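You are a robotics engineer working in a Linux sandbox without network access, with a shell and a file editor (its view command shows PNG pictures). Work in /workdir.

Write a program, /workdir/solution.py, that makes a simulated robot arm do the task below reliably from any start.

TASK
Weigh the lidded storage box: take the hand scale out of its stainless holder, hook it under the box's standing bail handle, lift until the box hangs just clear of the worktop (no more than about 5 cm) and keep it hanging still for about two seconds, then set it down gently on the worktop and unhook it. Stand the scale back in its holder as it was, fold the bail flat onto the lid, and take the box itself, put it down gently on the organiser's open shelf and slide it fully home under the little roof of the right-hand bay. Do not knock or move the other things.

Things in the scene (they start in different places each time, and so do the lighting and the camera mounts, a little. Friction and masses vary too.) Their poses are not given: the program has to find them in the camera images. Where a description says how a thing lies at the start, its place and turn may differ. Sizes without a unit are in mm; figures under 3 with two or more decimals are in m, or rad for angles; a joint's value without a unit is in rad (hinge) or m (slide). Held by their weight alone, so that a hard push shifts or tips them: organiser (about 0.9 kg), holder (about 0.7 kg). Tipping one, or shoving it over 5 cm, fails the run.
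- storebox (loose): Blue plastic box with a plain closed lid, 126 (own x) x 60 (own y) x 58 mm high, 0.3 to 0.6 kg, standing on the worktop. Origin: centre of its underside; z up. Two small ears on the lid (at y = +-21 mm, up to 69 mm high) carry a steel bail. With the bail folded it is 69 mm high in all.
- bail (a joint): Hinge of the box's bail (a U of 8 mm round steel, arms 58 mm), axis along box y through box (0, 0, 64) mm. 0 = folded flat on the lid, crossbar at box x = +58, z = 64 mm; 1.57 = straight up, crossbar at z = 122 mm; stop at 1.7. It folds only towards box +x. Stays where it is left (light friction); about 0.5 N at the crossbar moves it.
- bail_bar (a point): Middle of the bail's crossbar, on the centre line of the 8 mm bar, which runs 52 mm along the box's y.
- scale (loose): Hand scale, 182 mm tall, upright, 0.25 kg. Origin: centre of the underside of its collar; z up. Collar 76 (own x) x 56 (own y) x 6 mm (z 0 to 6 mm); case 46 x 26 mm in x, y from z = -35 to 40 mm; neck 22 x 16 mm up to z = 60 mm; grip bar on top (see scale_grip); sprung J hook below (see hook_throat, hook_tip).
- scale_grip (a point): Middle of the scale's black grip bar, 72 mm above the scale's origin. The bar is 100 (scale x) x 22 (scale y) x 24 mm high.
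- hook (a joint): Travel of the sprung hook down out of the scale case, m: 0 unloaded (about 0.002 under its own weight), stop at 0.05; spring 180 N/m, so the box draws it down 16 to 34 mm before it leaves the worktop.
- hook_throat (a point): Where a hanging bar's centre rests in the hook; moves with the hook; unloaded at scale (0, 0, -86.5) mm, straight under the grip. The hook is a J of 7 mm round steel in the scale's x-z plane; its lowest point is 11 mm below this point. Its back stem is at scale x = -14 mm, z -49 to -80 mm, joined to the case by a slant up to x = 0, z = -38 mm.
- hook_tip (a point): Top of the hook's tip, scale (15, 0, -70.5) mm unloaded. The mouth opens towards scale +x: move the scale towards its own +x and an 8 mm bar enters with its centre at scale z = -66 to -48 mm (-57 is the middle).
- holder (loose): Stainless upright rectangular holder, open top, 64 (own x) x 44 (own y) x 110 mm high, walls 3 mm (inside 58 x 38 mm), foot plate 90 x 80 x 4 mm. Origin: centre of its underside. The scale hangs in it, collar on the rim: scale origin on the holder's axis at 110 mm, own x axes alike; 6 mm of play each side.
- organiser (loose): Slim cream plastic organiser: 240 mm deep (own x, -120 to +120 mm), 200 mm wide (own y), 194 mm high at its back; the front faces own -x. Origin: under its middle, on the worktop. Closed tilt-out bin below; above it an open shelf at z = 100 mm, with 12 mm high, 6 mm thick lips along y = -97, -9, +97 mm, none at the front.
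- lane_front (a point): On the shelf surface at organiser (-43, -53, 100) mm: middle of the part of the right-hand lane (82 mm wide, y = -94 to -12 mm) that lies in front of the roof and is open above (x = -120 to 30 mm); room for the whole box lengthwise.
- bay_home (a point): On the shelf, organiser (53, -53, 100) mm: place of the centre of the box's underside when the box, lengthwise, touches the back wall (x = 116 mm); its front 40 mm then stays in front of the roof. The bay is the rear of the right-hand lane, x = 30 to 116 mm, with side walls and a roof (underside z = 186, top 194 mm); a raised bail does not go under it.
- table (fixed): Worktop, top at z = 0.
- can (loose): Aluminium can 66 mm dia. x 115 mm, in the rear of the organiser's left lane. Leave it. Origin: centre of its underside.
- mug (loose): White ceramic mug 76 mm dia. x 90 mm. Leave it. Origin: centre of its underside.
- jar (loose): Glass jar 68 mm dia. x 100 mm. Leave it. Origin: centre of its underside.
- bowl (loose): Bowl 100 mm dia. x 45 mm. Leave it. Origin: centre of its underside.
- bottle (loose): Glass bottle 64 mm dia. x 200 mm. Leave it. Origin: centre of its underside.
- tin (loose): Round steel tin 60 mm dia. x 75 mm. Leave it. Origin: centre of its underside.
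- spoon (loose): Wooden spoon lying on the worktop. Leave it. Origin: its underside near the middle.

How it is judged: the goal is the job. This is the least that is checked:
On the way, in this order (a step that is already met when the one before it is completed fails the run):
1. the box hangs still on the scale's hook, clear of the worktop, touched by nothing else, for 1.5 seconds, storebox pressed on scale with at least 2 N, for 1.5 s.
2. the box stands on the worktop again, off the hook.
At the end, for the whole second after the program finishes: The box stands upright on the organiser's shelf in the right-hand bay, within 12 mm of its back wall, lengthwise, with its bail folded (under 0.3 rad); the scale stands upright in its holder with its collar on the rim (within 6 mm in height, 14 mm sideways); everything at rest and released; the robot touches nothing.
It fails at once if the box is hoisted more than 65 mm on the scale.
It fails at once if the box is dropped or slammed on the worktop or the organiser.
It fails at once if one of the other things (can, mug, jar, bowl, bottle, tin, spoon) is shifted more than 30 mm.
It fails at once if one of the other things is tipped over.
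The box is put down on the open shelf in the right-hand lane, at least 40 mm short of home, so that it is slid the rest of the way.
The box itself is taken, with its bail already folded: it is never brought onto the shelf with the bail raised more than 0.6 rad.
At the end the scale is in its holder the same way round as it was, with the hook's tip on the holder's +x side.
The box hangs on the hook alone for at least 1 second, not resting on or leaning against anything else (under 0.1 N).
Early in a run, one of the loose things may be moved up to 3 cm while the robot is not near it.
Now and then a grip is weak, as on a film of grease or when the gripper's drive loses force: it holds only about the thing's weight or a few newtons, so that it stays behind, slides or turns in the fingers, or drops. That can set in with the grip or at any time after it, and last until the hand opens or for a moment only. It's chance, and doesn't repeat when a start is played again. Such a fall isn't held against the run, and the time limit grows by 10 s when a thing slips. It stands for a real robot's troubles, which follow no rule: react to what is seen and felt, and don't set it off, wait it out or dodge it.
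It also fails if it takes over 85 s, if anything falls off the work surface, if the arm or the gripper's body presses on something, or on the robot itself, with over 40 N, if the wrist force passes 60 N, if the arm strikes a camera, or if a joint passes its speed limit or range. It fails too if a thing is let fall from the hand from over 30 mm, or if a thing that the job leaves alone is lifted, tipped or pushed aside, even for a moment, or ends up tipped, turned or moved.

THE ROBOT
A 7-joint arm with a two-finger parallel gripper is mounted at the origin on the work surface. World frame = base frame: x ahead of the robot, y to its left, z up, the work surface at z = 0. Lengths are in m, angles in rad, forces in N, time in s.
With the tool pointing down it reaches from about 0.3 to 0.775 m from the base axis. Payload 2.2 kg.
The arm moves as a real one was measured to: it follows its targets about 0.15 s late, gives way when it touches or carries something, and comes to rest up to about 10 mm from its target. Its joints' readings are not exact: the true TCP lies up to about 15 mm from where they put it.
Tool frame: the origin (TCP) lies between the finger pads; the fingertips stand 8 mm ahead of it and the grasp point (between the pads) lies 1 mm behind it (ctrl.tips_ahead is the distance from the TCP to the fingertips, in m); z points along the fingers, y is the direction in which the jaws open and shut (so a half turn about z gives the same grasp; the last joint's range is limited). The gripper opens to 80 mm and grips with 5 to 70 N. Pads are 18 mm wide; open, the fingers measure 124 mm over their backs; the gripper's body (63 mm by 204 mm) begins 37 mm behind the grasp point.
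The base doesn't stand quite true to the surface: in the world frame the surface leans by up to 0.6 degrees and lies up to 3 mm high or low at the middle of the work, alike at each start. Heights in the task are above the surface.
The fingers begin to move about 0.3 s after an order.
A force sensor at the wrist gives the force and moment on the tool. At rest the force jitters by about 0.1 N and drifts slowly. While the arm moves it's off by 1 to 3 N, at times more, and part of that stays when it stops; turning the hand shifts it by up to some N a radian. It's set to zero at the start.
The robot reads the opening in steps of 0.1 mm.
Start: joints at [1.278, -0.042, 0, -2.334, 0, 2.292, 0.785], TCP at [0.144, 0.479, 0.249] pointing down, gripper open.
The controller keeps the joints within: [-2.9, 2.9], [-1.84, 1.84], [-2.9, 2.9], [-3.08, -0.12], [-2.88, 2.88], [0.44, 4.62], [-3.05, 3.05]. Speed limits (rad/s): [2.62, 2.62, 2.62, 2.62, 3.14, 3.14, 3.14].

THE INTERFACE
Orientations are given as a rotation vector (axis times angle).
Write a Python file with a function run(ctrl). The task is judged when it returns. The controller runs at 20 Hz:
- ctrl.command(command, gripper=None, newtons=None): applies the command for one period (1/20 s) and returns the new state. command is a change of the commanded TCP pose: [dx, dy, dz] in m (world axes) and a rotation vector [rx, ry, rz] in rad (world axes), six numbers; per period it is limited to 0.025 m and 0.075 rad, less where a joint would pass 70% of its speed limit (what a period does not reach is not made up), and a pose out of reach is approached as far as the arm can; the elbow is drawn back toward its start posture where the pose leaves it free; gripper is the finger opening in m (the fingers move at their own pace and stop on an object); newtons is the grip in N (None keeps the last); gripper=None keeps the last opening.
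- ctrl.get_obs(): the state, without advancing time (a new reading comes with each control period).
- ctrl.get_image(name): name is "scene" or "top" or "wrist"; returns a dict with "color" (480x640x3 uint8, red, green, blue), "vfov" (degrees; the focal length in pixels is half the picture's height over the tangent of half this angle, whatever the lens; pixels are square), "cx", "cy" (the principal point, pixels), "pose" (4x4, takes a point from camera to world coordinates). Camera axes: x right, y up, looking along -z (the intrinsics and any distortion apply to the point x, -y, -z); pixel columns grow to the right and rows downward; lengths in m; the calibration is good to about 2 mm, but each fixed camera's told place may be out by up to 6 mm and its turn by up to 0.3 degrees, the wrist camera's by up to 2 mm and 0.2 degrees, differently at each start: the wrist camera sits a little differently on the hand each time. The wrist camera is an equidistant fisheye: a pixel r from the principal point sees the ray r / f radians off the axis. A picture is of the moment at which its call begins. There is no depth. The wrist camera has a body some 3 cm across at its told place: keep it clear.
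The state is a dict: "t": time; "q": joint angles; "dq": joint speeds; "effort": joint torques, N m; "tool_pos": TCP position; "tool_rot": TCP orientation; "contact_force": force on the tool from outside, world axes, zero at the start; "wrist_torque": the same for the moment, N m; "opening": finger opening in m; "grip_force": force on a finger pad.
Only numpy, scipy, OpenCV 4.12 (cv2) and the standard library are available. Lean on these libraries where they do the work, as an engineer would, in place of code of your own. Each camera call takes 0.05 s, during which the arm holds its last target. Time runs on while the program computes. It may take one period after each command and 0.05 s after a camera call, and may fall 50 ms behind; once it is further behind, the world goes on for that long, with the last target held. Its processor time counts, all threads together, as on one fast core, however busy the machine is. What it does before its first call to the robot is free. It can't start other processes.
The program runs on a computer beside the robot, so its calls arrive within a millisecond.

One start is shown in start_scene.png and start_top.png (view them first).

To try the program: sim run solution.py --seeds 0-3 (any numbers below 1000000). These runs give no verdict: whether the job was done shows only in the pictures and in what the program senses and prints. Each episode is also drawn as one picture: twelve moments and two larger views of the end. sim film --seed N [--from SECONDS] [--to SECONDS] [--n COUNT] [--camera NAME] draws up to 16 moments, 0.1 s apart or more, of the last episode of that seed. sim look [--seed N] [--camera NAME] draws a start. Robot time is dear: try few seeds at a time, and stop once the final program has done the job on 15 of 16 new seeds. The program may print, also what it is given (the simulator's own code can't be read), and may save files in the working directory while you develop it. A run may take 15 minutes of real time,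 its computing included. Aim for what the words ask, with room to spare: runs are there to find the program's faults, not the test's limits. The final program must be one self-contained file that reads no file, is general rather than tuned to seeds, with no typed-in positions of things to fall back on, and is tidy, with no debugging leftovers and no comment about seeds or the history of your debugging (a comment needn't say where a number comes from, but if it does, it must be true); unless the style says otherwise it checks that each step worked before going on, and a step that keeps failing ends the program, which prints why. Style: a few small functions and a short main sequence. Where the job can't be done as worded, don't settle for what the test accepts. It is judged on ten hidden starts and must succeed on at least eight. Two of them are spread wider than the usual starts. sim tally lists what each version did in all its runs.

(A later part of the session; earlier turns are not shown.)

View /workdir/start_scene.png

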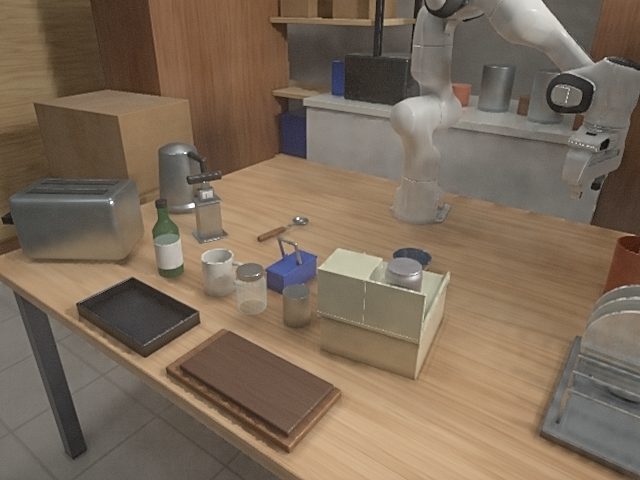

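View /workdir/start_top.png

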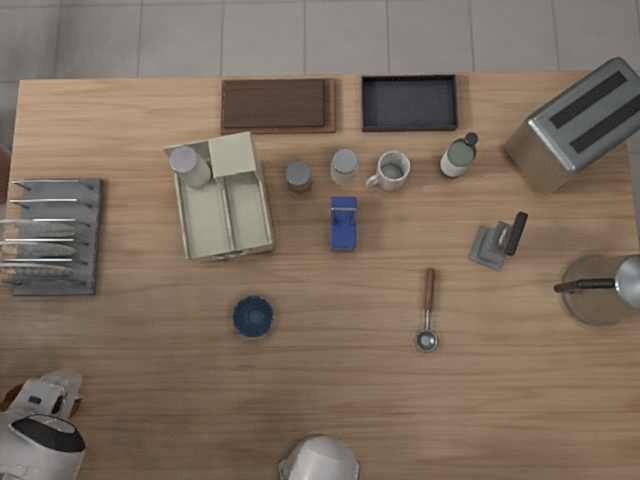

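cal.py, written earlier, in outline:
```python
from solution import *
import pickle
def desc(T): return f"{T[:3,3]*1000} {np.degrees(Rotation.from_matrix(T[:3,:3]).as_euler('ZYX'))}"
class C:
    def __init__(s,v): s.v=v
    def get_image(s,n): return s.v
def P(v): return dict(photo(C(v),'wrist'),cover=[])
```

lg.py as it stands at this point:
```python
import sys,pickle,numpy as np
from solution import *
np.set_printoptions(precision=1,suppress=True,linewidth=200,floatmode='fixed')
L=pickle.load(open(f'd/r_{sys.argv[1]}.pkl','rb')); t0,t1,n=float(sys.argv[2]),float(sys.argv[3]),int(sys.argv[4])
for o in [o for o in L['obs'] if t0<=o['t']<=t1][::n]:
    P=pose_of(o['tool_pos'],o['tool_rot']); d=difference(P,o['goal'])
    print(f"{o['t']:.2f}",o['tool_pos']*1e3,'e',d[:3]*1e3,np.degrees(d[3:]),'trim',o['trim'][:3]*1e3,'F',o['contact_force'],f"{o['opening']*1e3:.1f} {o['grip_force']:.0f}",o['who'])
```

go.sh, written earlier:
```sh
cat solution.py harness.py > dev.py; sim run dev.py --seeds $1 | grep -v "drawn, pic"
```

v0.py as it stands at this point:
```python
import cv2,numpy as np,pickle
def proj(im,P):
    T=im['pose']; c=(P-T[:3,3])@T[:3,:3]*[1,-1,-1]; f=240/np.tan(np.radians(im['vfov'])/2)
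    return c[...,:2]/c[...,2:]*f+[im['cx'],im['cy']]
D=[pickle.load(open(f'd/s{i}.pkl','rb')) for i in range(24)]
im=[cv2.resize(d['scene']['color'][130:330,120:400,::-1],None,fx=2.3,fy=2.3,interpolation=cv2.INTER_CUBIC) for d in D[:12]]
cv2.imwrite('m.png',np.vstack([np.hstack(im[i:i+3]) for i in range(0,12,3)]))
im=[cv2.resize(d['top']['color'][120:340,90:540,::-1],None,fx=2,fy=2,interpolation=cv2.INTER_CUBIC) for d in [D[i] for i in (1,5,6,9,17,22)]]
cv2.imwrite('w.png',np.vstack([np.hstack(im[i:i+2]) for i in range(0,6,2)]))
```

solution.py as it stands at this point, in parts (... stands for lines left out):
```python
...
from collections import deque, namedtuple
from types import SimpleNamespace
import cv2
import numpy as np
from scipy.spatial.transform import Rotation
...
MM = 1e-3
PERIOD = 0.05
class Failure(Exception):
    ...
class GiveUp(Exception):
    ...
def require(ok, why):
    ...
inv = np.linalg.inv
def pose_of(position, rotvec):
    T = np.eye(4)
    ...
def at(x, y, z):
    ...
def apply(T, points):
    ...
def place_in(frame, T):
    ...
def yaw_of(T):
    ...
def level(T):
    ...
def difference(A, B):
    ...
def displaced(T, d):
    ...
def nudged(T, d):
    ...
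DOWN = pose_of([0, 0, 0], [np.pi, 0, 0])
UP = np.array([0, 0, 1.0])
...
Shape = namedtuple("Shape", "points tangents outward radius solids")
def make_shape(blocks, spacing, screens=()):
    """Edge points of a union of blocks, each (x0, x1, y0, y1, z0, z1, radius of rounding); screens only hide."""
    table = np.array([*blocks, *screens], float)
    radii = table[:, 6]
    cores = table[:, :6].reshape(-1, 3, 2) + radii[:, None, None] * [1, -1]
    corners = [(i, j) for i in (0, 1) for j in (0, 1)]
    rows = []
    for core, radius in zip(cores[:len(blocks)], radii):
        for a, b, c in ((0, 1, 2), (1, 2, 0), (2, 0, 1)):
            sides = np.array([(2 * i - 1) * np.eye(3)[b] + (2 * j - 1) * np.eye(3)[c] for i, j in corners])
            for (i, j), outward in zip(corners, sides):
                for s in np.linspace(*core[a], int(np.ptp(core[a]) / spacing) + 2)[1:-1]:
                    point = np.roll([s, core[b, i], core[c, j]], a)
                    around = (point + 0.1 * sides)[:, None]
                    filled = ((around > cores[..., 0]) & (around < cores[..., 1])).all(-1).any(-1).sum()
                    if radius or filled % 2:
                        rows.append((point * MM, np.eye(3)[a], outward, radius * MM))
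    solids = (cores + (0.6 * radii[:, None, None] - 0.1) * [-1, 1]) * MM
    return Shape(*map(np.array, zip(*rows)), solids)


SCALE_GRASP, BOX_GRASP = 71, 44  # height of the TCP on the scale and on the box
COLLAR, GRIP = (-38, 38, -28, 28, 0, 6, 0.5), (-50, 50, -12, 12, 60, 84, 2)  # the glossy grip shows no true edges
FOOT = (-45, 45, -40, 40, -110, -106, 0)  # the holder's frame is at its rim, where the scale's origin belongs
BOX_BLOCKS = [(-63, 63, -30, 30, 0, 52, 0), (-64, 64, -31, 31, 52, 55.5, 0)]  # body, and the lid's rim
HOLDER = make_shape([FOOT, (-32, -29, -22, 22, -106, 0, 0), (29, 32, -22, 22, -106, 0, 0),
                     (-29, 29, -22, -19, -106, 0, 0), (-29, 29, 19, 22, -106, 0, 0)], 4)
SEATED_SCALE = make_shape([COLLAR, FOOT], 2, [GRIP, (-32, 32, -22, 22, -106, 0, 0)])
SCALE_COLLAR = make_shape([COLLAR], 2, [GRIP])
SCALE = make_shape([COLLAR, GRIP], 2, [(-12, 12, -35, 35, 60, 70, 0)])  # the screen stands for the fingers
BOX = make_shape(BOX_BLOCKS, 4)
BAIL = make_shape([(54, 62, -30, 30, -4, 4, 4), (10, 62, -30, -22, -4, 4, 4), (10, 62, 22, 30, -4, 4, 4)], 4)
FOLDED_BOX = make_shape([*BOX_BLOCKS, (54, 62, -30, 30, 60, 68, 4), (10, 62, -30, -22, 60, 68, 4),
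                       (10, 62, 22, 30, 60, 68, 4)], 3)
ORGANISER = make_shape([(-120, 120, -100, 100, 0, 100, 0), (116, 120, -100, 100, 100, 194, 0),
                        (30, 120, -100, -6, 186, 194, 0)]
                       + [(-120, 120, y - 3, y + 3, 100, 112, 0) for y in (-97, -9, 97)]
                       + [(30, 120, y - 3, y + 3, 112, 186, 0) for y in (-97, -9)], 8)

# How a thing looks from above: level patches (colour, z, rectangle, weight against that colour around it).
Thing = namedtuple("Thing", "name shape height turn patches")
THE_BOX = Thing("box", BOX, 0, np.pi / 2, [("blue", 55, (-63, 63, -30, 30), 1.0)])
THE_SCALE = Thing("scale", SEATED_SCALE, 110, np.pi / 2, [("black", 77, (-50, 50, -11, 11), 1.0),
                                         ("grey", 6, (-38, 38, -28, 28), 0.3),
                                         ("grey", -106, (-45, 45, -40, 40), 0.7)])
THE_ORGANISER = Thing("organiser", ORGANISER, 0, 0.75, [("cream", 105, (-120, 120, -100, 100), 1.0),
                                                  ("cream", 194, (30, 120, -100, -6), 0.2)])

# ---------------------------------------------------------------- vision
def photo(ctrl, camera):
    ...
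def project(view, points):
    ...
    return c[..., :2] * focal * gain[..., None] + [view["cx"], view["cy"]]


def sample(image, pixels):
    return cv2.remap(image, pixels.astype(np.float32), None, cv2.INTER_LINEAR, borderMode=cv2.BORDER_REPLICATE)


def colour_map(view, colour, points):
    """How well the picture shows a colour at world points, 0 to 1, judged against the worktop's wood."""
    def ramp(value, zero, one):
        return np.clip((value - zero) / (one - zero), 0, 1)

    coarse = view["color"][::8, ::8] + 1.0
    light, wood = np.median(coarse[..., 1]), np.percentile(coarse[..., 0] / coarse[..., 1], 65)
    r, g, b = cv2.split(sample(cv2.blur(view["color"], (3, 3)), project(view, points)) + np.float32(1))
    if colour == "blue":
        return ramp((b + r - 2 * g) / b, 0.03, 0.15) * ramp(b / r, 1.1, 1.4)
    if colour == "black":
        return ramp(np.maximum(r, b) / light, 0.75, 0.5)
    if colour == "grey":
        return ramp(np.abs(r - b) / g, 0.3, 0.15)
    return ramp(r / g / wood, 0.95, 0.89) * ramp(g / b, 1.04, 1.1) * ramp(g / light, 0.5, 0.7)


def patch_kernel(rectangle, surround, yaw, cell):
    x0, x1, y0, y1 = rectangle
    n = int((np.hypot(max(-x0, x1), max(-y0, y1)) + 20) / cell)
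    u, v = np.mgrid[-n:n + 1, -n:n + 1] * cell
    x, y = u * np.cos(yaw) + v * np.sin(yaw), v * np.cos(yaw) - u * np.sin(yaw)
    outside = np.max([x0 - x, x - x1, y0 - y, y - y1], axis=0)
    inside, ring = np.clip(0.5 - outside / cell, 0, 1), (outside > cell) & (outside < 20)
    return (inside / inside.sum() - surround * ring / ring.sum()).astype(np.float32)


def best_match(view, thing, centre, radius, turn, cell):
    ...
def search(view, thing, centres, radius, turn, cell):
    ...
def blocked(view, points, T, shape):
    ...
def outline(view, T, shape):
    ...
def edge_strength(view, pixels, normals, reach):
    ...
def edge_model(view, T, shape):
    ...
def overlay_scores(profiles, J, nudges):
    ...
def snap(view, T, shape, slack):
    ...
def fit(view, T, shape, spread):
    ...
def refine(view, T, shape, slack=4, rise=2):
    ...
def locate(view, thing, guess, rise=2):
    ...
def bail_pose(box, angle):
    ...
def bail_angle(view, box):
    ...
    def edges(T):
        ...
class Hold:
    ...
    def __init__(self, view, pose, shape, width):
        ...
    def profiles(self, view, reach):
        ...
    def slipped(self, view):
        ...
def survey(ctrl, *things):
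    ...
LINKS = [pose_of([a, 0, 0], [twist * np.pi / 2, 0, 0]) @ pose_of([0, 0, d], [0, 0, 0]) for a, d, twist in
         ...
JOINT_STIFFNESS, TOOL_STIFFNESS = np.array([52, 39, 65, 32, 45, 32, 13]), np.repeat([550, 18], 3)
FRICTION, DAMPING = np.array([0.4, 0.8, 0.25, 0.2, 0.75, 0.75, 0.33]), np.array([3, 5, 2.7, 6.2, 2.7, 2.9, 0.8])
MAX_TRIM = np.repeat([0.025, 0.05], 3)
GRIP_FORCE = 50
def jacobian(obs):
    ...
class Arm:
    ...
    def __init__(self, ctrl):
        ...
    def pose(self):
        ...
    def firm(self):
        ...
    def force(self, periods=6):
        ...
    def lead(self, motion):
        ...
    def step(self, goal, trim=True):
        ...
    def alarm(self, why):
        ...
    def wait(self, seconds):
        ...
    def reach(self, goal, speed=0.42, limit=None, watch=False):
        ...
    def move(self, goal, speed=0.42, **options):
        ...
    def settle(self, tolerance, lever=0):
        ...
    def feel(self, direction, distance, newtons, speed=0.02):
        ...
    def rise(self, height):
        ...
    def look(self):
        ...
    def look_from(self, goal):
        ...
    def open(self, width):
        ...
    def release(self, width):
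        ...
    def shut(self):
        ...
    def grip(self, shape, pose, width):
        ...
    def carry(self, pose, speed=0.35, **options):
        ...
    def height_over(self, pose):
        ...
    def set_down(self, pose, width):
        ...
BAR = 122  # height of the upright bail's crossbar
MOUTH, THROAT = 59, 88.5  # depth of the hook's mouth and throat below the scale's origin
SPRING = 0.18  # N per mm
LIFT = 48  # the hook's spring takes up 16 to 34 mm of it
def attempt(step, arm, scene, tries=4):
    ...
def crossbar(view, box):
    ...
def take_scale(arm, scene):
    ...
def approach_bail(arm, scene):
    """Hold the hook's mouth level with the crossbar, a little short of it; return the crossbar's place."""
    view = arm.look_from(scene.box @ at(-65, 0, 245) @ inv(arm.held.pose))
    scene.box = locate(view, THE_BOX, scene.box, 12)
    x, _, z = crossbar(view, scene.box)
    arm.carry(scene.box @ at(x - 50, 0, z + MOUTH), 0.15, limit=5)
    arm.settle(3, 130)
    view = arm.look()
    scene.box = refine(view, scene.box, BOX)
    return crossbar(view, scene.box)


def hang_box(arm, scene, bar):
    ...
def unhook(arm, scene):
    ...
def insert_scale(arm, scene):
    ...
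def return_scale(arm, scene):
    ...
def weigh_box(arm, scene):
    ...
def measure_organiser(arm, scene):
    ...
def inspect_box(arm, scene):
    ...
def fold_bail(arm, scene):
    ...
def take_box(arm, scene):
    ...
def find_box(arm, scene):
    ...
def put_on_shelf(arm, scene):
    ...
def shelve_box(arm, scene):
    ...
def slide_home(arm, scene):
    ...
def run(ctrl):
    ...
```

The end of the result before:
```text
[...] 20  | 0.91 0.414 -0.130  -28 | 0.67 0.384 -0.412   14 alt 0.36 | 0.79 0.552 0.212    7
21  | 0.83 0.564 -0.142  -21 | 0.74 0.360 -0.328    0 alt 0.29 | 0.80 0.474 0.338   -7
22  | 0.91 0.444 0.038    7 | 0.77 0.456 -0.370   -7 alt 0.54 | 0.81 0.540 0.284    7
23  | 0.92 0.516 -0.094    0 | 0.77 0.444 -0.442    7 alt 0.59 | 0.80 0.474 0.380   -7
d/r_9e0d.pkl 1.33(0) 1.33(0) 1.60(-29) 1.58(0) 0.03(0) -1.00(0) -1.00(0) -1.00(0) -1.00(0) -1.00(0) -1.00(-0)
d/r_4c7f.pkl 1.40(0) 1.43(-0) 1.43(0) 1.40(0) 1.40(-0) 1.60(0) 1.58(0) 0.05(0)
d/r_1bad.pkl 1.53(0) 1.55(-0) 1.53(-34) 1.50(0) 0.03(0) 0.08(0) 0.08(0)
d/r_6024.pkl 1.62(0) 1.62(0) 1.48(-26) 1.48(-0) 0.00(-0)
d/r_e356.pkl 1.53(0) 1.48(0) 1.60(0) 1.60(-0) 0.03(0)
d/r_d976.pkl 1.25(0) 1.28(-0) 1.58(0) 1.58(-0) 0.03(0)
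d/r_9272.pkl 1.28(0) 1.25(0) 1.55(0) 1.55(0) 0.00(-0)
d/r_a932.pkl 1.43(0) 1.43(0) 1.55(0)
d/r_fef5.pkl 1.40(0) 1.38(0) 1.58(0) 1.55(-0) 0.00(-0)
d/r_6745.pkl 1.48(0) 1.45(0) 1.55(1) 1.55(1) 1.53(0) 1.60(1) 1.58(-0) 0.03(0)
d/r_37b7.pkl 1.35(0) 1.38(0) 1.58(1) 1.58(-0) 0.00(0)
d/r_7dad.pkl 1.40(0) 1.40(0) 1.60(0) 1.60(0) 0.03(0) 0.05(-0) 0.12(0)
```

```bash
cd /workdir; cat > t7.py <<'E'
from cal import *
import solution as S
V=[photo(C(pickle.load(open(f'd/s{i}.pkl','rb'))['top']),'top') for i in range(24)]
src=open('solution.py').read(); import re
cm=src[src.index('def colour_map'):src.index('def patch_kernel')]
TT=[best_match(v,THE_SCALE,at(400,0,110),600,1.57,6)[1] for v in V]
print([int(np.max(sample(v['color'],project(v,apply(T,np.array([[[0,0,.084]]])))))/np.median(v['color'][...,1])*100) for v,T in zip(V,TT)])
for blk,gr,w in (("0.75, 0.5","0.3, 0.15",(1,.3,.7)),("0.75, 0.5","0.3, 0.15",(1,.7,1)),("0.85, 0.55","0.3, 0.15",(1,.7,1)),("0.75, 0.5","0.35, 0.2",(1,.7,1)),("0.75, 0.55","0.4, 0.25",(1,.5,1)),("0.75, 0.55","0.4, 0.25",(.7,.5,1))):
    exec(cm.replace("0.75, 0.5",blk).replace("0.3, 0.15",gr),S.__dict__)
    th=THE_SCALE._replace(patches=[p[:3]+(x,) for p,x in zip(THE_SCALE.patches,w)]); r=[]
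    for v,T in zip(V,TT):
        sc=best_match(v,th,T,20,.15,6)[0]
        alt=[best_match(v,th,at(x,y,110),130,1.57,8) for x,y in((750,-150),(750,100),(400,-650),(450,600),(680,-480))]
        r.append((sc,max([a[0] for a in alt if np.linalg.norm(a[1][:2,3]-T[:2,3])>.06])))
    r=np.array(r); print(blk,gr,w,'min true %.2f max alt %.2f min ratio %.2f'%(r[:,0].min(),r[:,1].max(),(r[:,0]/r[:,1]).min()))
E
python3 t7.py
```

```text
[60, 45, 45, 43, 52, 49, 61, 43, 52, 56, 45, 37, 43, 52, 49, 45, 40, 43, 58, 46, 57, 52, 39, 42]
0.75, 0.5 0.3, 0.15 (1, 0.3, 0.7) min true 0.62 max alt 0.63 min ratio 0.99
0.75, 0.5 0.3, 0.15 (1, 0.7, 1) min true 0.57 max alt 0.47 min ratio 1.35
0.85, 0.55 0.3, 0.15 (1, 0.7, 1) min true 0.66 max alt 0.50 min ratio 1.40
0.75, 0.5 0.35, 0.2 (1, 0.7, 1) min true 0.54 max alt 0.49 min ratio 1.30
0.75, 0.55 0.4, 0.25 (1, 0.5, 1) min true 0.52 max alt 0.53 min ratio 1.15
0.75, 0.55 0.4, 0.25 (0.7, 0.5, 1) min true 0.52 max alt 0.55 min ratio 1.14
```

```bash
cd /workdir; sed -i 's|/ light, 0.75, 0.5)|/ light, 0.85, 0.55)|; s|(-45, 45, -40, 40), 0.7)|(-45, 45, -40, 40), 1.0)|; s|(-38, 38, -28, 28), 0.3)|(-38, 38, -28, 28), 0.7)|' solution.py
cat > t8.py <<'E'
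from cal import *
import solution as S, glob, collections
rng=np.random.default_rng(0); R=collections.defaultdict(list); sc=[]
_b=best_match
def bm(*a):
    r=_b(*a); sc.append(r[0]); return r
S.best_match=bm
for f in glob.glob('d/r_*.pkl'):
    L=pickle.load(open(f,'rb'))
    for x in L['fits']:
        k=[k for k in('take_scale/locate','approach_bail/locate','measure_organiser/locate','inspect_box/locate','return_scale/refine') if k in x['who']]
        if not k or x['q']<.3 or x['shape']=='HOLDER' or ('9e0d' in f and x['t']>50): continue
        k=k[0]; w=P(L['im'][x['id']]); w['cover']=[(c[0],SCALE) for c in x['cover']]; T=level(x['T']); res=[]
        th=THE_SCALE if 'scale' in k else THE_ORGANISER if 'org' in k else THE_BOX
        for i in range(4):
            try:
                if 'return' in k: r=refine(w,search(w,th,[T@at(*rng.uniform(-5,5,2),0)],30,.2,3),SCALE_COLLAR)
                else: r=locate(w,th,nudged(T,np.r_[rng.uniform(-.035,.035,2),rng.uniform(-.012,.012)*('inspect' not in k),0,0,rng.uniform(-.15,.15)]),2 if 'inspect' in k else 12)
                res.append(np.r_[place_in(T,r),np.degrees(yaw_of(r)-yaw_of(T)),sc[-1]])
            except Failure as e: print(f,k,e)
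        R[k]+=res
        if np.abs(np.array(res)[:,:3]).max()>4: print(f,k,x['id'],np.array(res)[:,:3].tolist().__repr__()[:0],*np.array(res)[:,:3])
for k,r in R.items(): r=np.array(r); print(k,len(r),'max err',np.abs(r[:,:4]).max(0),'min score %.2f'%r[:,4].min())
E
OPENBLAS_NUM_THREADS=1 python3 t8.py
```

```text
d/r_fef5.pkl approach_bail/locate 13  [ 0.1 -0.  -0.6] [12.3  0.1  1.7] [ 0.  -0.  -0.3] [ 0.3 -0.1 -1.3]
take_scale/locate 72 max err [0.3 0.2 0.6 0.4] min score 0.66
approach_bail/locate 56 max err [12.3  0.1  3.2  0. ] min score 0.71
return_scale/refine 72 max err [1.6 0.8 3.5 1.5] min score 0.66
measure_organiser/locate 44 max err [0. 0. 0. 0.] min score 0.71
inspect_box/locate 52 max err [2.8 0.5 2.7 0.4] min score 0.86
```

```bash
cd /workdir; python3 - <<'E'
s=open('solution.py').read()
s=s.replace("at(-65, 0, 245)","at(-85, 0, 245)").replace("    scene.box = refine(view, scene.box, BOX)\n    return crossbar","    scene.box = refine(view, scene.box, BOX, 8)\n    return crossbar")
open('solution.py','w').write(s)
s=open('harness.py').read()
s=s.replace("        k=_h.md5","""        O=_L['obs']; ev=[]
        for a,b in zip(O,O[1:]):
            if a['grip_force']>45 and b['grip_force']<35 and 'release' not in b['who']: ev.append((round(b['t'],1),round(b['grip_force']),b['who']))
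        F=[(round(float(np.linalg.norm(o['contact_force'])),1),round(o['t'],1),o['who']) for o in O if not any(w in o['who'] for w in('hang_box','unhook','set_down','fold_bail','slide_home','rise','put_on','take_box/carry'))]
        print('weak',ev,'maxF',max(F))
        k=_h.md5""")
open('harness.py','w').write(s)
E
(cat solution.py harness.py inj.py; echo "DROP=2;JAM=0") > dev.py; sim run dev.py --seeds 5;  sh go.sh 12-19
```

```text
seed 5: ran (63.35 s, 1.3 s of it while the program computed)
  peaks (forces smoothed over 0.04 s; joint_speed as a share of its limit): {'wrist_N': 11.99, 'joint_speed': 0.31}
  printed:
    [18.8] the box weighs 0.49 kg, hanging 23 mm above the worktop
    [27.6] touch True [ 0.3  0.7 -0.4]
    [29.1] seated [-1.4 -3.8 -2.7]
    [37.5] fold 1.58 True [53.2  0.2 78.3]
    [38.9] bail 0.0 [-0.5 -0.4 -0.4]
    [46.1] shelve_box: the thing has left the fingers
    [55.5] touch True [ 0.3 -2.4 -1.7]
    [60.4] touch True [-26.5  -0.   49.8]
    [61.9] home [ 51.2 -59.5  99.7] [  -1.6   53.7 -100.8]
    [61.9] done
    [61.9] weak [(43.2, 0, 'shelve_box/put_on_shelf/carry/move/reach')] maxF (6.1, 50.3, 'shelve_box/take_box/grip/shut/wait')
    [61.9] log a932
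seed 5 drawn, picture: /workdir/pics/film_48_5.png
1 run
seed 12: ran (59.12 s, 1.17 s of it while the program computed)
  peaks (forces smoothed over 0.04 s; joint_speed as a share of its limit): {'wrist_N': 12.54, 'joint_speed': 0.45}
  printed:
    [20.0] the box weighs 0.53 kg, hanging 24 mm above the worktop
    [29.2] touch True [0.4 0.5 1.2]
    [30.7] seated [-0.9 -2.6  0.4]
    [38.9] fold 1.58 True [53.  -0.  76.1]
    [40.2] bail 0.05 [-0.2 -0.1 -0.2]
    [43.0] touch False [ 0.1  0.9 -0. ]
    [43.5] shelve_box: the grip has gone weak
    [51.3] touch True [-1.4 -1.6 -1.2]
    [56.1] touch True [-25.4   0.5  51.1]
    [57.6] home [ 50.9 -56.9  98. ] [  -1.4   53.7 -100.7]
    [57.6] done
    [57.6] weak [(42.6, 26, 'shelve_box/take_box/carry/move/reach')] maxF (5.5, 47.5, 'shelve_box/take_box/wait')
    [57.6] log afc6
seed 13: ran (78.28 s, 1.53 s of it while the program computed)
  peaks (forces smoothed over 0.04 s; joint_speed as a share of its limit): {'wrist_N': 13.61, 'joint_speed': 0.4}
  printed:
    [23.9] touch True [ 0.4 -0.1 -6.4]
    [25.5] seated [ 0.9 -5.3 -0.8]
    [25.5] weigh_box: the thing has moved in the fingers
    [41.3] the box weighs 0.47 kg, hanging 26 mm above the worktop
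    [50.7] touch True [-0.6  0.1  1. ]
    [52.2] seated [ 0.  -2.6  1.3]
    [61.5] fold 1.58 True [53.   1.  76.4]
    [62.8] bail 0.0 [-0.6 -0.5 -0.4]
    [70.3] touch True [-0.8 -2.3  0.1]
    [75.3] touch True [-23.6  -0.1  50.4]
    [76.8] home [ 51.4 -60.4 100.9] [  -1.4   54.2 -100.9]
    [76.8] done
    [76.8] weak [] maxF (5.4, 18.4, 'weigh_box/return_scale/insert_scale/look_from/move/reach')
    [76.8] log 0c3f
seed 14: ran (55.73 s, 1.12 s of it while the program computed)
  peaks (forces smoothed over 0.04 s; joint_speed as a share of its limit): {'wrist_N': 11.65, 'joint_speed': 0.38}
  printed:
    [19.8] the box weighs 0.42 kg, hanging 27 mm above the worktop
    [28.7] touch True [ 0.7  1.3 -0.4]
    [30.3] seated [ 0.3 -1.  -0.3]
    [38.7] fold 1.52 True [52.6 -0.5 76.5]
    [40.0] bail 0.05 [-0.4 -1.2 -0.1]
    [47.8] touch True [-1.  -2.2 -0.7]
    [52.7] touch True [-23.5  -0.8  49.6]
    [54.2] home [ 51.2 -59.6  99.9] [  -1.5   54.  -101. ]
    [54.2] done
    [54.2] weak [] maxF (5.7, 24.1, 'weigh_box/return_scale/insert_scale/look_from/move/reach')
    [54.2] log 703d
seed 15: ran (58.03 s, 1.02 s of it while the program computed)
  peaks (forces smoothed over 0.04 s; joint_speed as a share of its limit): {'wrist_N': 7.96, 'joint_speed': 0.41}
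  printed:
    [20.6] the box weighs 0.42 kg, hanging 29 mm above the worktop
    [30.2] touch True [0.6 1.8 1.8]
    [31.8] seated [0.2 0.6 1.2]
    [41.0] fold 1.58 True [53.4  1.1 76.2]
    [42.4] bail 0.0 [-0.4 -0.8 -0.2]
    [50.2] touch True [ 0.3 -2.7 -0.4]
    [55.1] touch True [-25.3  -0.2  49. ]
    [56.6] home [ 51.6 -57.5  99.9] [  -1.7   53.3 -100.4]
    [56.6] done
    [56.6] weak [] maxF (6.6, 10.2, 'weigh_box/approach_bail/look_from/move/reach')
    [56.6] log cfcb
seed 16: ran (55.67 s, 1.07 s of it while the program computed)
  peaks (forces smoothed over 0.04 s; joint_speed as a share of its limit): {'wrist_N': 11.74, 'joint_speed': 0.46}
  printed:
    [20.0] the box weighs 0.33 kg, hanging 34 mm above the worktop
    [29.5] touch True [-0.2  0.6  0.3]
    [31.1] seated [-1.4 -1.4 -2.2]
    [39.3] fold 1.62 True [53.9  1.1 75.9]
    [40.6] bail 0.0 [-0.4 -0.8 -0.5]
    [47.8] touch True [-1.2 -1.2 -0.3]
    [52.7] touch False [-22.7   0.7  50.3]
    [54.2] home [ 51.2 -58.1  98.7] [  -0.9   54.  -100.5]
    [54.2] done
    [54.2] weak [] maxF (5.2, 9.9, 'weigh_box/approach_bail/look_from/move/reach')
    [54.2] log 71ca
seed 17: ran (57.93 s, 1.13 s of it while the program computed)
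  peaks (forces smoothed over 0.04 s; joint_speed as a share of its limit): {'wrist_N': 8.9, 'joint_speed': 0.38}
  printed:
    [21.0] the box weighs 0.41 kg, hanging 32 mm above the worktop
    [30.1] touch True [ 0.5  0.6 -0.8]
    [31.7] seated [-1.5 -1.   0.8]
    [40.9] fold 1.6 True [53.1  1.  76.3]
    [42.2] bail 0.025 [-0.6 -0.6  0.1]
    [50.1] touch True [-0.1 -2.4 -0. ]
    [55.0] touch True [-25.5  -0.5  49.2]
    [56.5] home [ 51.7 -59.7 102.1] [  -1.    53.5 -100.9]
    [56.5] done
    [56.5] weak [] maxF (5.5, 10.5, 'weigh_box/approach_bail/look_from/move/reach')
    [56.5] log a9b6
seed 18: ran (56.38 s, 1.18 s of it while the program computed)
  peaks (forces smoothed over 0.04 s; joint_speed as a share of its limit): {'wrist_N': 10.06, 'joint_speed': 0.49}
  printed:
    [20.1] the box weighs 0.53 kg, hanging 18 mm above the worktop
    [28.7] touch True [0.  0.5 0.9]
    [30.2] seated [-1.4 -1.  -1.9]
    [39.1] fold 1.5 True [53.  -0.7 75.8]
    [40.4] bail 0.05 [-0.3 -0.4 -0.3]
    [48.5] touch True [ 0.8 -3.  -0.9]
    [53.4] touch True [-23.7  -0.2  49.4]
    [54.9] home [ 51.3 -60.1 100.8] [  -1.3   53.8 -100.8]
    [54.9] done
    [54.9] weak [] maxF (6.5, 8.9, 'weigh_box/take_scale/carry/move/reach')
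    [54.9] log 254a
seed 19: ran (56.61 s, 1.06 s of it while the program computed)
  peaks (forces smoothed over 0.04 s; joint_speed as a share of its limit): {'wrist_N': 8.61, 'joint_speed': 0.46}
  printed:
    [20.6] the box weighs 0.34 kg, hanging 35 mm above the worktop
    [30.1] touch True [-0.1  0.6  1. ]
    [31.7] seated [-0.3 -1.  -1. ]
    [40.2] fold 1.62 True [52.8 -0.6 77. ]
    [41.5] bail 0.05 [-0.8 -0.5 -0.5]
    [48.8] touch True [-1.  -1.6 -0.4]
    [53.6] touch True [-24.2  -0.4  49.1]
    [55.1] home [ 51.3 -57.8 100.3] [  -1.1   53.8 -100.3]
    [55.1] done
    [55.1] weak [] maxF (5.5, 25.5, 'weigh_box/return_scale/insert_scale/look_from/move/reach')
    [55.1] log eb99
8 run
```

```bash
cd /workdir; cat > t9.py <<'E'
from cal import *
L=pickle.load(open('d/r_0c3f.pkl','rb'))
print(' '.join('%d@%.1f:%s%.2f/%.2f(%.0f,%.2f)'%((i,t,'SLIP'*r)+d) for i,t,r,d in L['hold'] if t<26))
ids=[3]+[h[0] for h in L['hold'] if h[1]<26]; s=[h[0] for h in L['hold'] if h[2]][0]
z=lambda i:cv2.resize(L['im'][i]['color'][150:450,200:440,::-1],None,fx=2,fy=2)
row=np.hstack([z(i) for i in (3,s-1,s,ids[-1])])
out=[]
for k in 'afc6 0c3f 703d cfcb 71ca a9b6 254a eb99 1bad fef5 7dad'.split():
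    L=pickle.load(open(f'd/r_{k}.pkl','rb')); O=level([f for f in L['fits'] if 'measure_org' in f['who']][-1]['T'])
    v=[v for v in L['im'] if 'put_on_shelf' in v['who']][-1]; w=P(v); tool=pose_of(v['obs']['tool_pos'],v['obs']['tool_rot'])
    w['cover']=[(tool@DOWN@at(0,0,-44),FOLDED_BOX)]; r=[]
    for dy in (-3,0,5):
        T=refine(w,O@at(0,dy,0),ORGANISER,6,2); r.append(np.r_[place_in(O,T),np.degrees(yaw_of(T)-yaw_of(O))])
    print(k,*r,fit(w,T,ORGANISER,np.ones(6)*.001)[1].round(2),'box y',place_in(T,tool)[1].round(1)); out.append(ov(w,T,ORGANISER,1,(0,0,640,480)))
    S0=[f for f in L['fits'] if 'take_scale/refine' in f['who']][-1]['T']; H=[f for f in L['fits'] if f['shape']=='HOLDER'][-1]['T']; print('     holder vs seat',place_in(level(S0),H))
cv2.imwrite('m.png',np.vstack([row,np.hstack(out[:3])]))
E
python3 t9.py; python3 lg.py 0c3f 14 16.2 2; python3 lg.py 0c3f 22.6 24 2
```

View /workdir/m.png

```text
4@9.1:0.33/0.35(-1,-0.00) 5@11.4:0.28/0.30(-1,-0.00) 6@12.7:0.25/0.30(-2,-0.00) 7@15.2:SLIP0.17/0.31(-4,-0.00) 8@15.2:0.32/0.32(-4,-0.00) 9@17.3:SLIP0.17/0.30(-7,-0.01) 10@19.4:0.26/0.26(-5,-0.01)
afc6 [-4.3  2.7  0.2  0.1] [-4.3  2.6  0.3  0.2] [-4.2  2.4  0.5  0.1] 0.48 box y -55.6
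     holder vs seat [-0.7 -1.8 -1.4]
0c3f [-2.6  3.9 -0.2  0. ] [-2.6  3.8 -0.   0. ] [-2.6  3.9 -0.2  0. ] 0.39 box y -58.2
     holder vs seat [-0.5  3.9 -0.9]
703d [-3.1  3.  -0.3  0.1] [-3.   3.  -0.5  0. ] [-3.1  2.6  0.2  0.1] 0.35 box y -55.9
     holder vs seat [ 0.2 -1.8  0.2]
cfcb [-3.6  2.   0.   0.1] [-3.6  2.   0.   0.1] [-3.5  1.8  0.4  0.1] 0.39 box y -54.8
     holder vs seat [ 0.  -1.3 -1.4]
71ca [-2.8  3.3  0.2  0.1] [-2.8  3.3  0.1  0.1] [-2.8  3.3  0.2  0.1] 0.51 box y -56.2
     holder vs seat [-1.  -2.2 -0.3]
a9b6 [-3.1  2.6 -0.   0.3] [-3.1  2.6 -0.1  0.2] [-3.1  2.6 -0.1  0.2] 0.46 box y -57.3
     holder vs seat [-0.8 -1.7  0.6]
254a [-3.4  2.1  0.1  0.1] [-3.4  2.2 -0.   0.1] [-3.4  2.1  0.1  0.1] 0.48 box y -56.8
     holder vs seat [-0.5 -1.9 -1. ]
eb99 [-3.   3.1  0.2  0.2] [-3.1  3.   0.4  0.2] [-3.   3.1  0.2  0.2] 0.5 box y -55.4
     holder vs seat [ 0.2 -1.6 -0.9]
1bad [-2.8  4.1 -0.   0.1] [-2.8  4.2 -0.1  0.1] [-2.8  4.2 -0.1  0.1] 0.48 box y -56.9
     holder vs seat [ 0.2 -1.1 -1. ]
fef5 [-3.   2.3 -0.1  0.3] [-3.   2.3 -0.   0.3] [-3.   2.3 -0.1  0.3] 0.48 box y -56.3
     holder vs seat [-0.2  3.6 -0.6]
7dad [-3.1  3.2 -0.1  0.2] [-3.   3.1  0.1  0.2] [-3.1  3.2 -0.1  0.2] 0.49 box y -56.1
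     holder vs seat [-0.4 -0.2 -1.4]
14.04 [ 527.0 -173.3  255.4] e [ 0.0  0.5 -0.1] [-0.0 -0.3  0.1] trim [-0.3 -3.8  4.4] F [ 0.5  0.4 -2.5] 21.7 50 weigh_box/hang_box/settle
14.14 [ 526.9 -173.6  255.6] e [-0.1  0.2  0.1] [-0.0 -0.2  0.1] trim [-0.3 -3.8  4.4] F [ 0.3  0.3 -2.6] 21.7 50 weigh_box/hang_box/wait
14.24 [ 526.8 -173.8  255.6] e [-0.1  0.0 -0.1] [-0.1 -0.2  0.1] trim [-0.3 -3.8  4.4] F [ 0.6  0.2 -2.8] 21.7 50 weigh_box/hang_box/carry/move/reach
14.34 [ 526.7 -173.9  255.6] e [ 0.9 -0.0 -2.0] [-0.1 -0.2  0.0] trim [-0.2 -3.8  4.4] F [ 0.6  0.5 -2.7] 21.7 50 weigh_box/hang_box/carry/move/reach
14.44 [ 526.7 -174.3  256.3] e [ 2.8 -0.3 -4.7] [-0.0 -0.1  0.0] trim [-0.2 -3.8  4.4] F [ 0.8  0.7 -2.5] 21.7 50 weigh_box/hang_box/carry/move/reach
14.54 [ 525.6 -175.7  257.7] e [ 4.2 -1.6 -7.7] [-0.0 -0.0 -0.2] trim [-0.3 -3.7  4.5] F [ 0.9  1.0 -3.7] 21.7 50 weigh_box/hang_box/carry/move/reach
14.64 [ 523.4 -177.6  261.2] e [ 4.8 -3.4 -9.1] [-0.1  0.1 -0.4] trim [-0.4 -3.3  4.7] F [ 0.9 -0.2 -3.0] 21.7 50 weigh_box/hang_box/carry/move/reach
14.74 [ 521.1 -178.7  266.9] e [ 5.3 -4.3 -8.5] [-0.1  0.1 -0.6] trim [-0.5 -2.8  5.0] F [ 0.4  0.4 -2.2] 21.7 50 weigh_box/hang_box/carry/move/reach
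14.84 [ 518.7 -178.7  273.5] e [ 5.6 -4.2 -6.7] [-0.2  0.2 -0.6] trim [-0.6 -2.3  5.0] F [ 0.4 -0.3 -2.1] 21.7 50 weigh_box/hang_box/carry/move/reach
14.94 [ 516.6 -178.3  279.4] e [ 5.7 -3.7 -4.8] [-0.2  0.2 -0.5] trim [-0.8 -1.7  4.9] F [ 1.1  0.1 -2.5] 21.7 50 weigh_box/hang_box/carry/move/reach
15.04 [ 514.1 -178.0  283.5] e [ 4.7 -3.3 -3.4] [-0.3  0.2 -0.4] trim [-1.2 -1.1  4.7] F [ 1.0  0.3 -3.0] 21.7 50 weigh_box/hang_box/carry/move/reach
15.14 [ 511.8 -177.8  286.1] e [ 3.1 -3.1 -1.8] [-0.3  0.2 -0.4] trim [-1.5 -0.5  4.5] F [ 1.0  0.6 -2.8] 21.7 50 weigh_box/hang_box/carry/move/reach
15.24 [ 510.4 -177.6  287.4] e [ 1.7 -2.9 -0.8] [-0.3  0.2 -0.3] trim [-1.9  0.2  4.4] F [ 0.9  0.3 -2.8] 21.7 50 weigh_box/hang_box/carry/move/reach
15.44 [ 509.3 -176.9  287.4] e [ 0.5 -2.2  1.9] [-0.3  0.2 -0.1] trim [-2.0  0.7  4.5] F [ 1.0 -0.0 -3.0] 21.7 50 weigh_box/unhook/carry/move/reach
15.54 [ 508.0 -176.2  285.6] e [-0.8 -1.5  6.5] [-0.2  0.4 -0.1] trim [-2.1  1.2  4.6] F [ 0.7  0.1 -2.7] 21.7 50 weigh_box/unhook/carry/move/reach
15.64 [ 506.3 -174.8  281.7] e [-2.5 -0.1 10.2] [-0.2  0.6  0.0] trim [-2.0  1.3  4.8] F [ 0.6 -0.4 -2.7] 21.7 50 weigh_box/unhook/carry/move/reach
15.74 [ 504.9 -173.5  276.0] e [-3.9  1.2 10.9] [-0.2  0.6  0.1] trim [-1.7  1.3  4.9] F [ 0.5  0.3 -2.3] 21.7 50 weigh_box/unhook/carry/move/reach
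15.84 [ 504.2 -172.9  269.4] e [-4.6  1.8  7.0] [-0.1  0.6  0.1] trim [-1.2  1.2  4.8] F [ 0.2  0.7 -2.2] 21.7 50 weigh_box/unhook/carry/move/reach
15.94 [ 504.5 -173.1  264.2] e [-4.3  1.6  1.8] [-0.1  0.7  0.1] trim [-0.4  0.9  4.6] F [ 0.1  0.6 -3.3] 21.7 50 weigh_box/unhook/settle
16.04 [ 505.2 -173.7  261.8] e [-3.6  1.0 -0.6] [-0.0  0.6  0.1] trim [0.5 0.5 4.5] F [ 0.7  0.3 -2.2] 21.7 50 weigh_box/unhook/settle
16.14 [ 505.8 -174.3  261.5] e [-3.0  0.4 -0.9] [0.0 0.4 0.0] trim [1.4 0.3 4.7] F [ 0.8 -0.0 -2.7] 21.7 50 weigh_box/unhook/settle
22.61 [ 463.6 -465.3  206.0] e [-0.3  0.8  5.6] [ 0.2 -0.2 -0.1] trim [ 0.2 -3.5  3.9] F [ 0.7  0.1 -2.6] 21.7 50 weigh_box/return_scale/insert_scale/reach
22.71 [ 463.8 -465.5  201.8] e [-0.2  0.7  3.4] [ 0.1 -0.1 -0.0] trim [ 0.2 -3.6  4.0] F [ 1.4  0.7 -3.3] 21.7 50 weigh_box/return_scale/insert_scale/reach
22.81 [ 463.9 -465.6  199.1] e [-0.1  0.5  1.0] [0.0 0.1 0.2] trim [ 0.3 -3.7  4.1] F [ 0.7  0.5 -2.9] 21.7 50 weigh_box/return_scale/set_down/wait
22.91 [ 464.0 -465.6  198.1] e [0.0 0.6 0.0] [-0.0  0.2  0.3] trim [ 0.3 -3.7  4.1] F [ 0.9  0.2 -2.7] 21.7 50 weigh_box/return_scale/set_down/wait
23.01 [ 464.0 -465.6  198.1] e [0.1 0.6 2.0] [-0.1  0.2  0.4] trim [ 0.3 -3.7  4.1] F [ 0.8  0.4 -2.3] 21.7 50 weigh_box/return_scale/set_down/feel
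23.11 [ 464.1 -465.6  197.5] e [0.1 0.6 3.5] [-0.1  0.2  0.4] trim [ 0.3 -3.7  4.1] F [ 1.3  0.6 -2.3] 21.7 50 weigh_box/return_scale/set_down/feel
23.21 [ 463.9 -465.6  196.2] e [-0.1  0.6  4.1] [-0.1  0.1  0.4] trim [ 0.3 -3.7  4.1] F [ 0.6  0.2 -2.5] 21.7 50 weigh_box/return_scale/set_down/feel
23.31 [ 463.7 -465.7  194.0] e [-0.3  0.5  3.9] [-0.1  0.1  0.4] trim [ 0.3 -3.7  4.1] F [ 0.3  0.3 -2.8] 21.7 50 weigh_box/return_scale/set_down/feel
23.41 [ 463.6 -465.8  191.6] e [-0.4  0.4  3.6] [-0.0  0.1  0.3] trim [ 0.3 -3.7  4.1] F [ 1.0  0.3 -3.3] 21.7 50 weigh_box/return_scale/set_down/feel
23.51 [ 463.5 -465.9  189.5] e [-0.4  0.3  3.4] [0.0 0.1 0.3] trim [ 0.3 -3.7  4.1] F [ 0.8  0.4 -2.5] 21.7 50 weigh_box/return_scale/set_down/feel
23.61 [ 463.5 -466.0  187.5] e [-0.5  0.2  3.4] [0.0 0.0 0.3] trim [ 0.3 -3.7  4.1] F [ 0.4  0.4 -2.5] 21.7 50 weigh_box/return_scale/set_down/feel
23.71 [ 463.8 -466.2  186.0] e [-0.2 -0.0  3.9] [ 0.0 -0.1  0.3] trim [ 0.3 -3.7  4.1] F [ 1.4  0.0 -0.4] 21.7 50 weigh_box/return_scale/set_down/feel
23.81 [ 464.0 -466.3  185.8] e [ 0.0 -0.2  5.7] [-0.0 -0.1  0.3] trim [ 0.3 -3.7  4.1] F [0.9 0.5 0.1] 21.7 50 weigh_box/return_scale/set_down/feel
23.91 [ 464.2 -466.4  185.7] e [ 0.2 -0.2  6.6] [-0.0 -0.2  0.3] trim [ 0.3 -3.7  4.1] F [0.3 1.0 2.4] 21.7 50 weigh_box/return_scale/set_down/release/wait
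```

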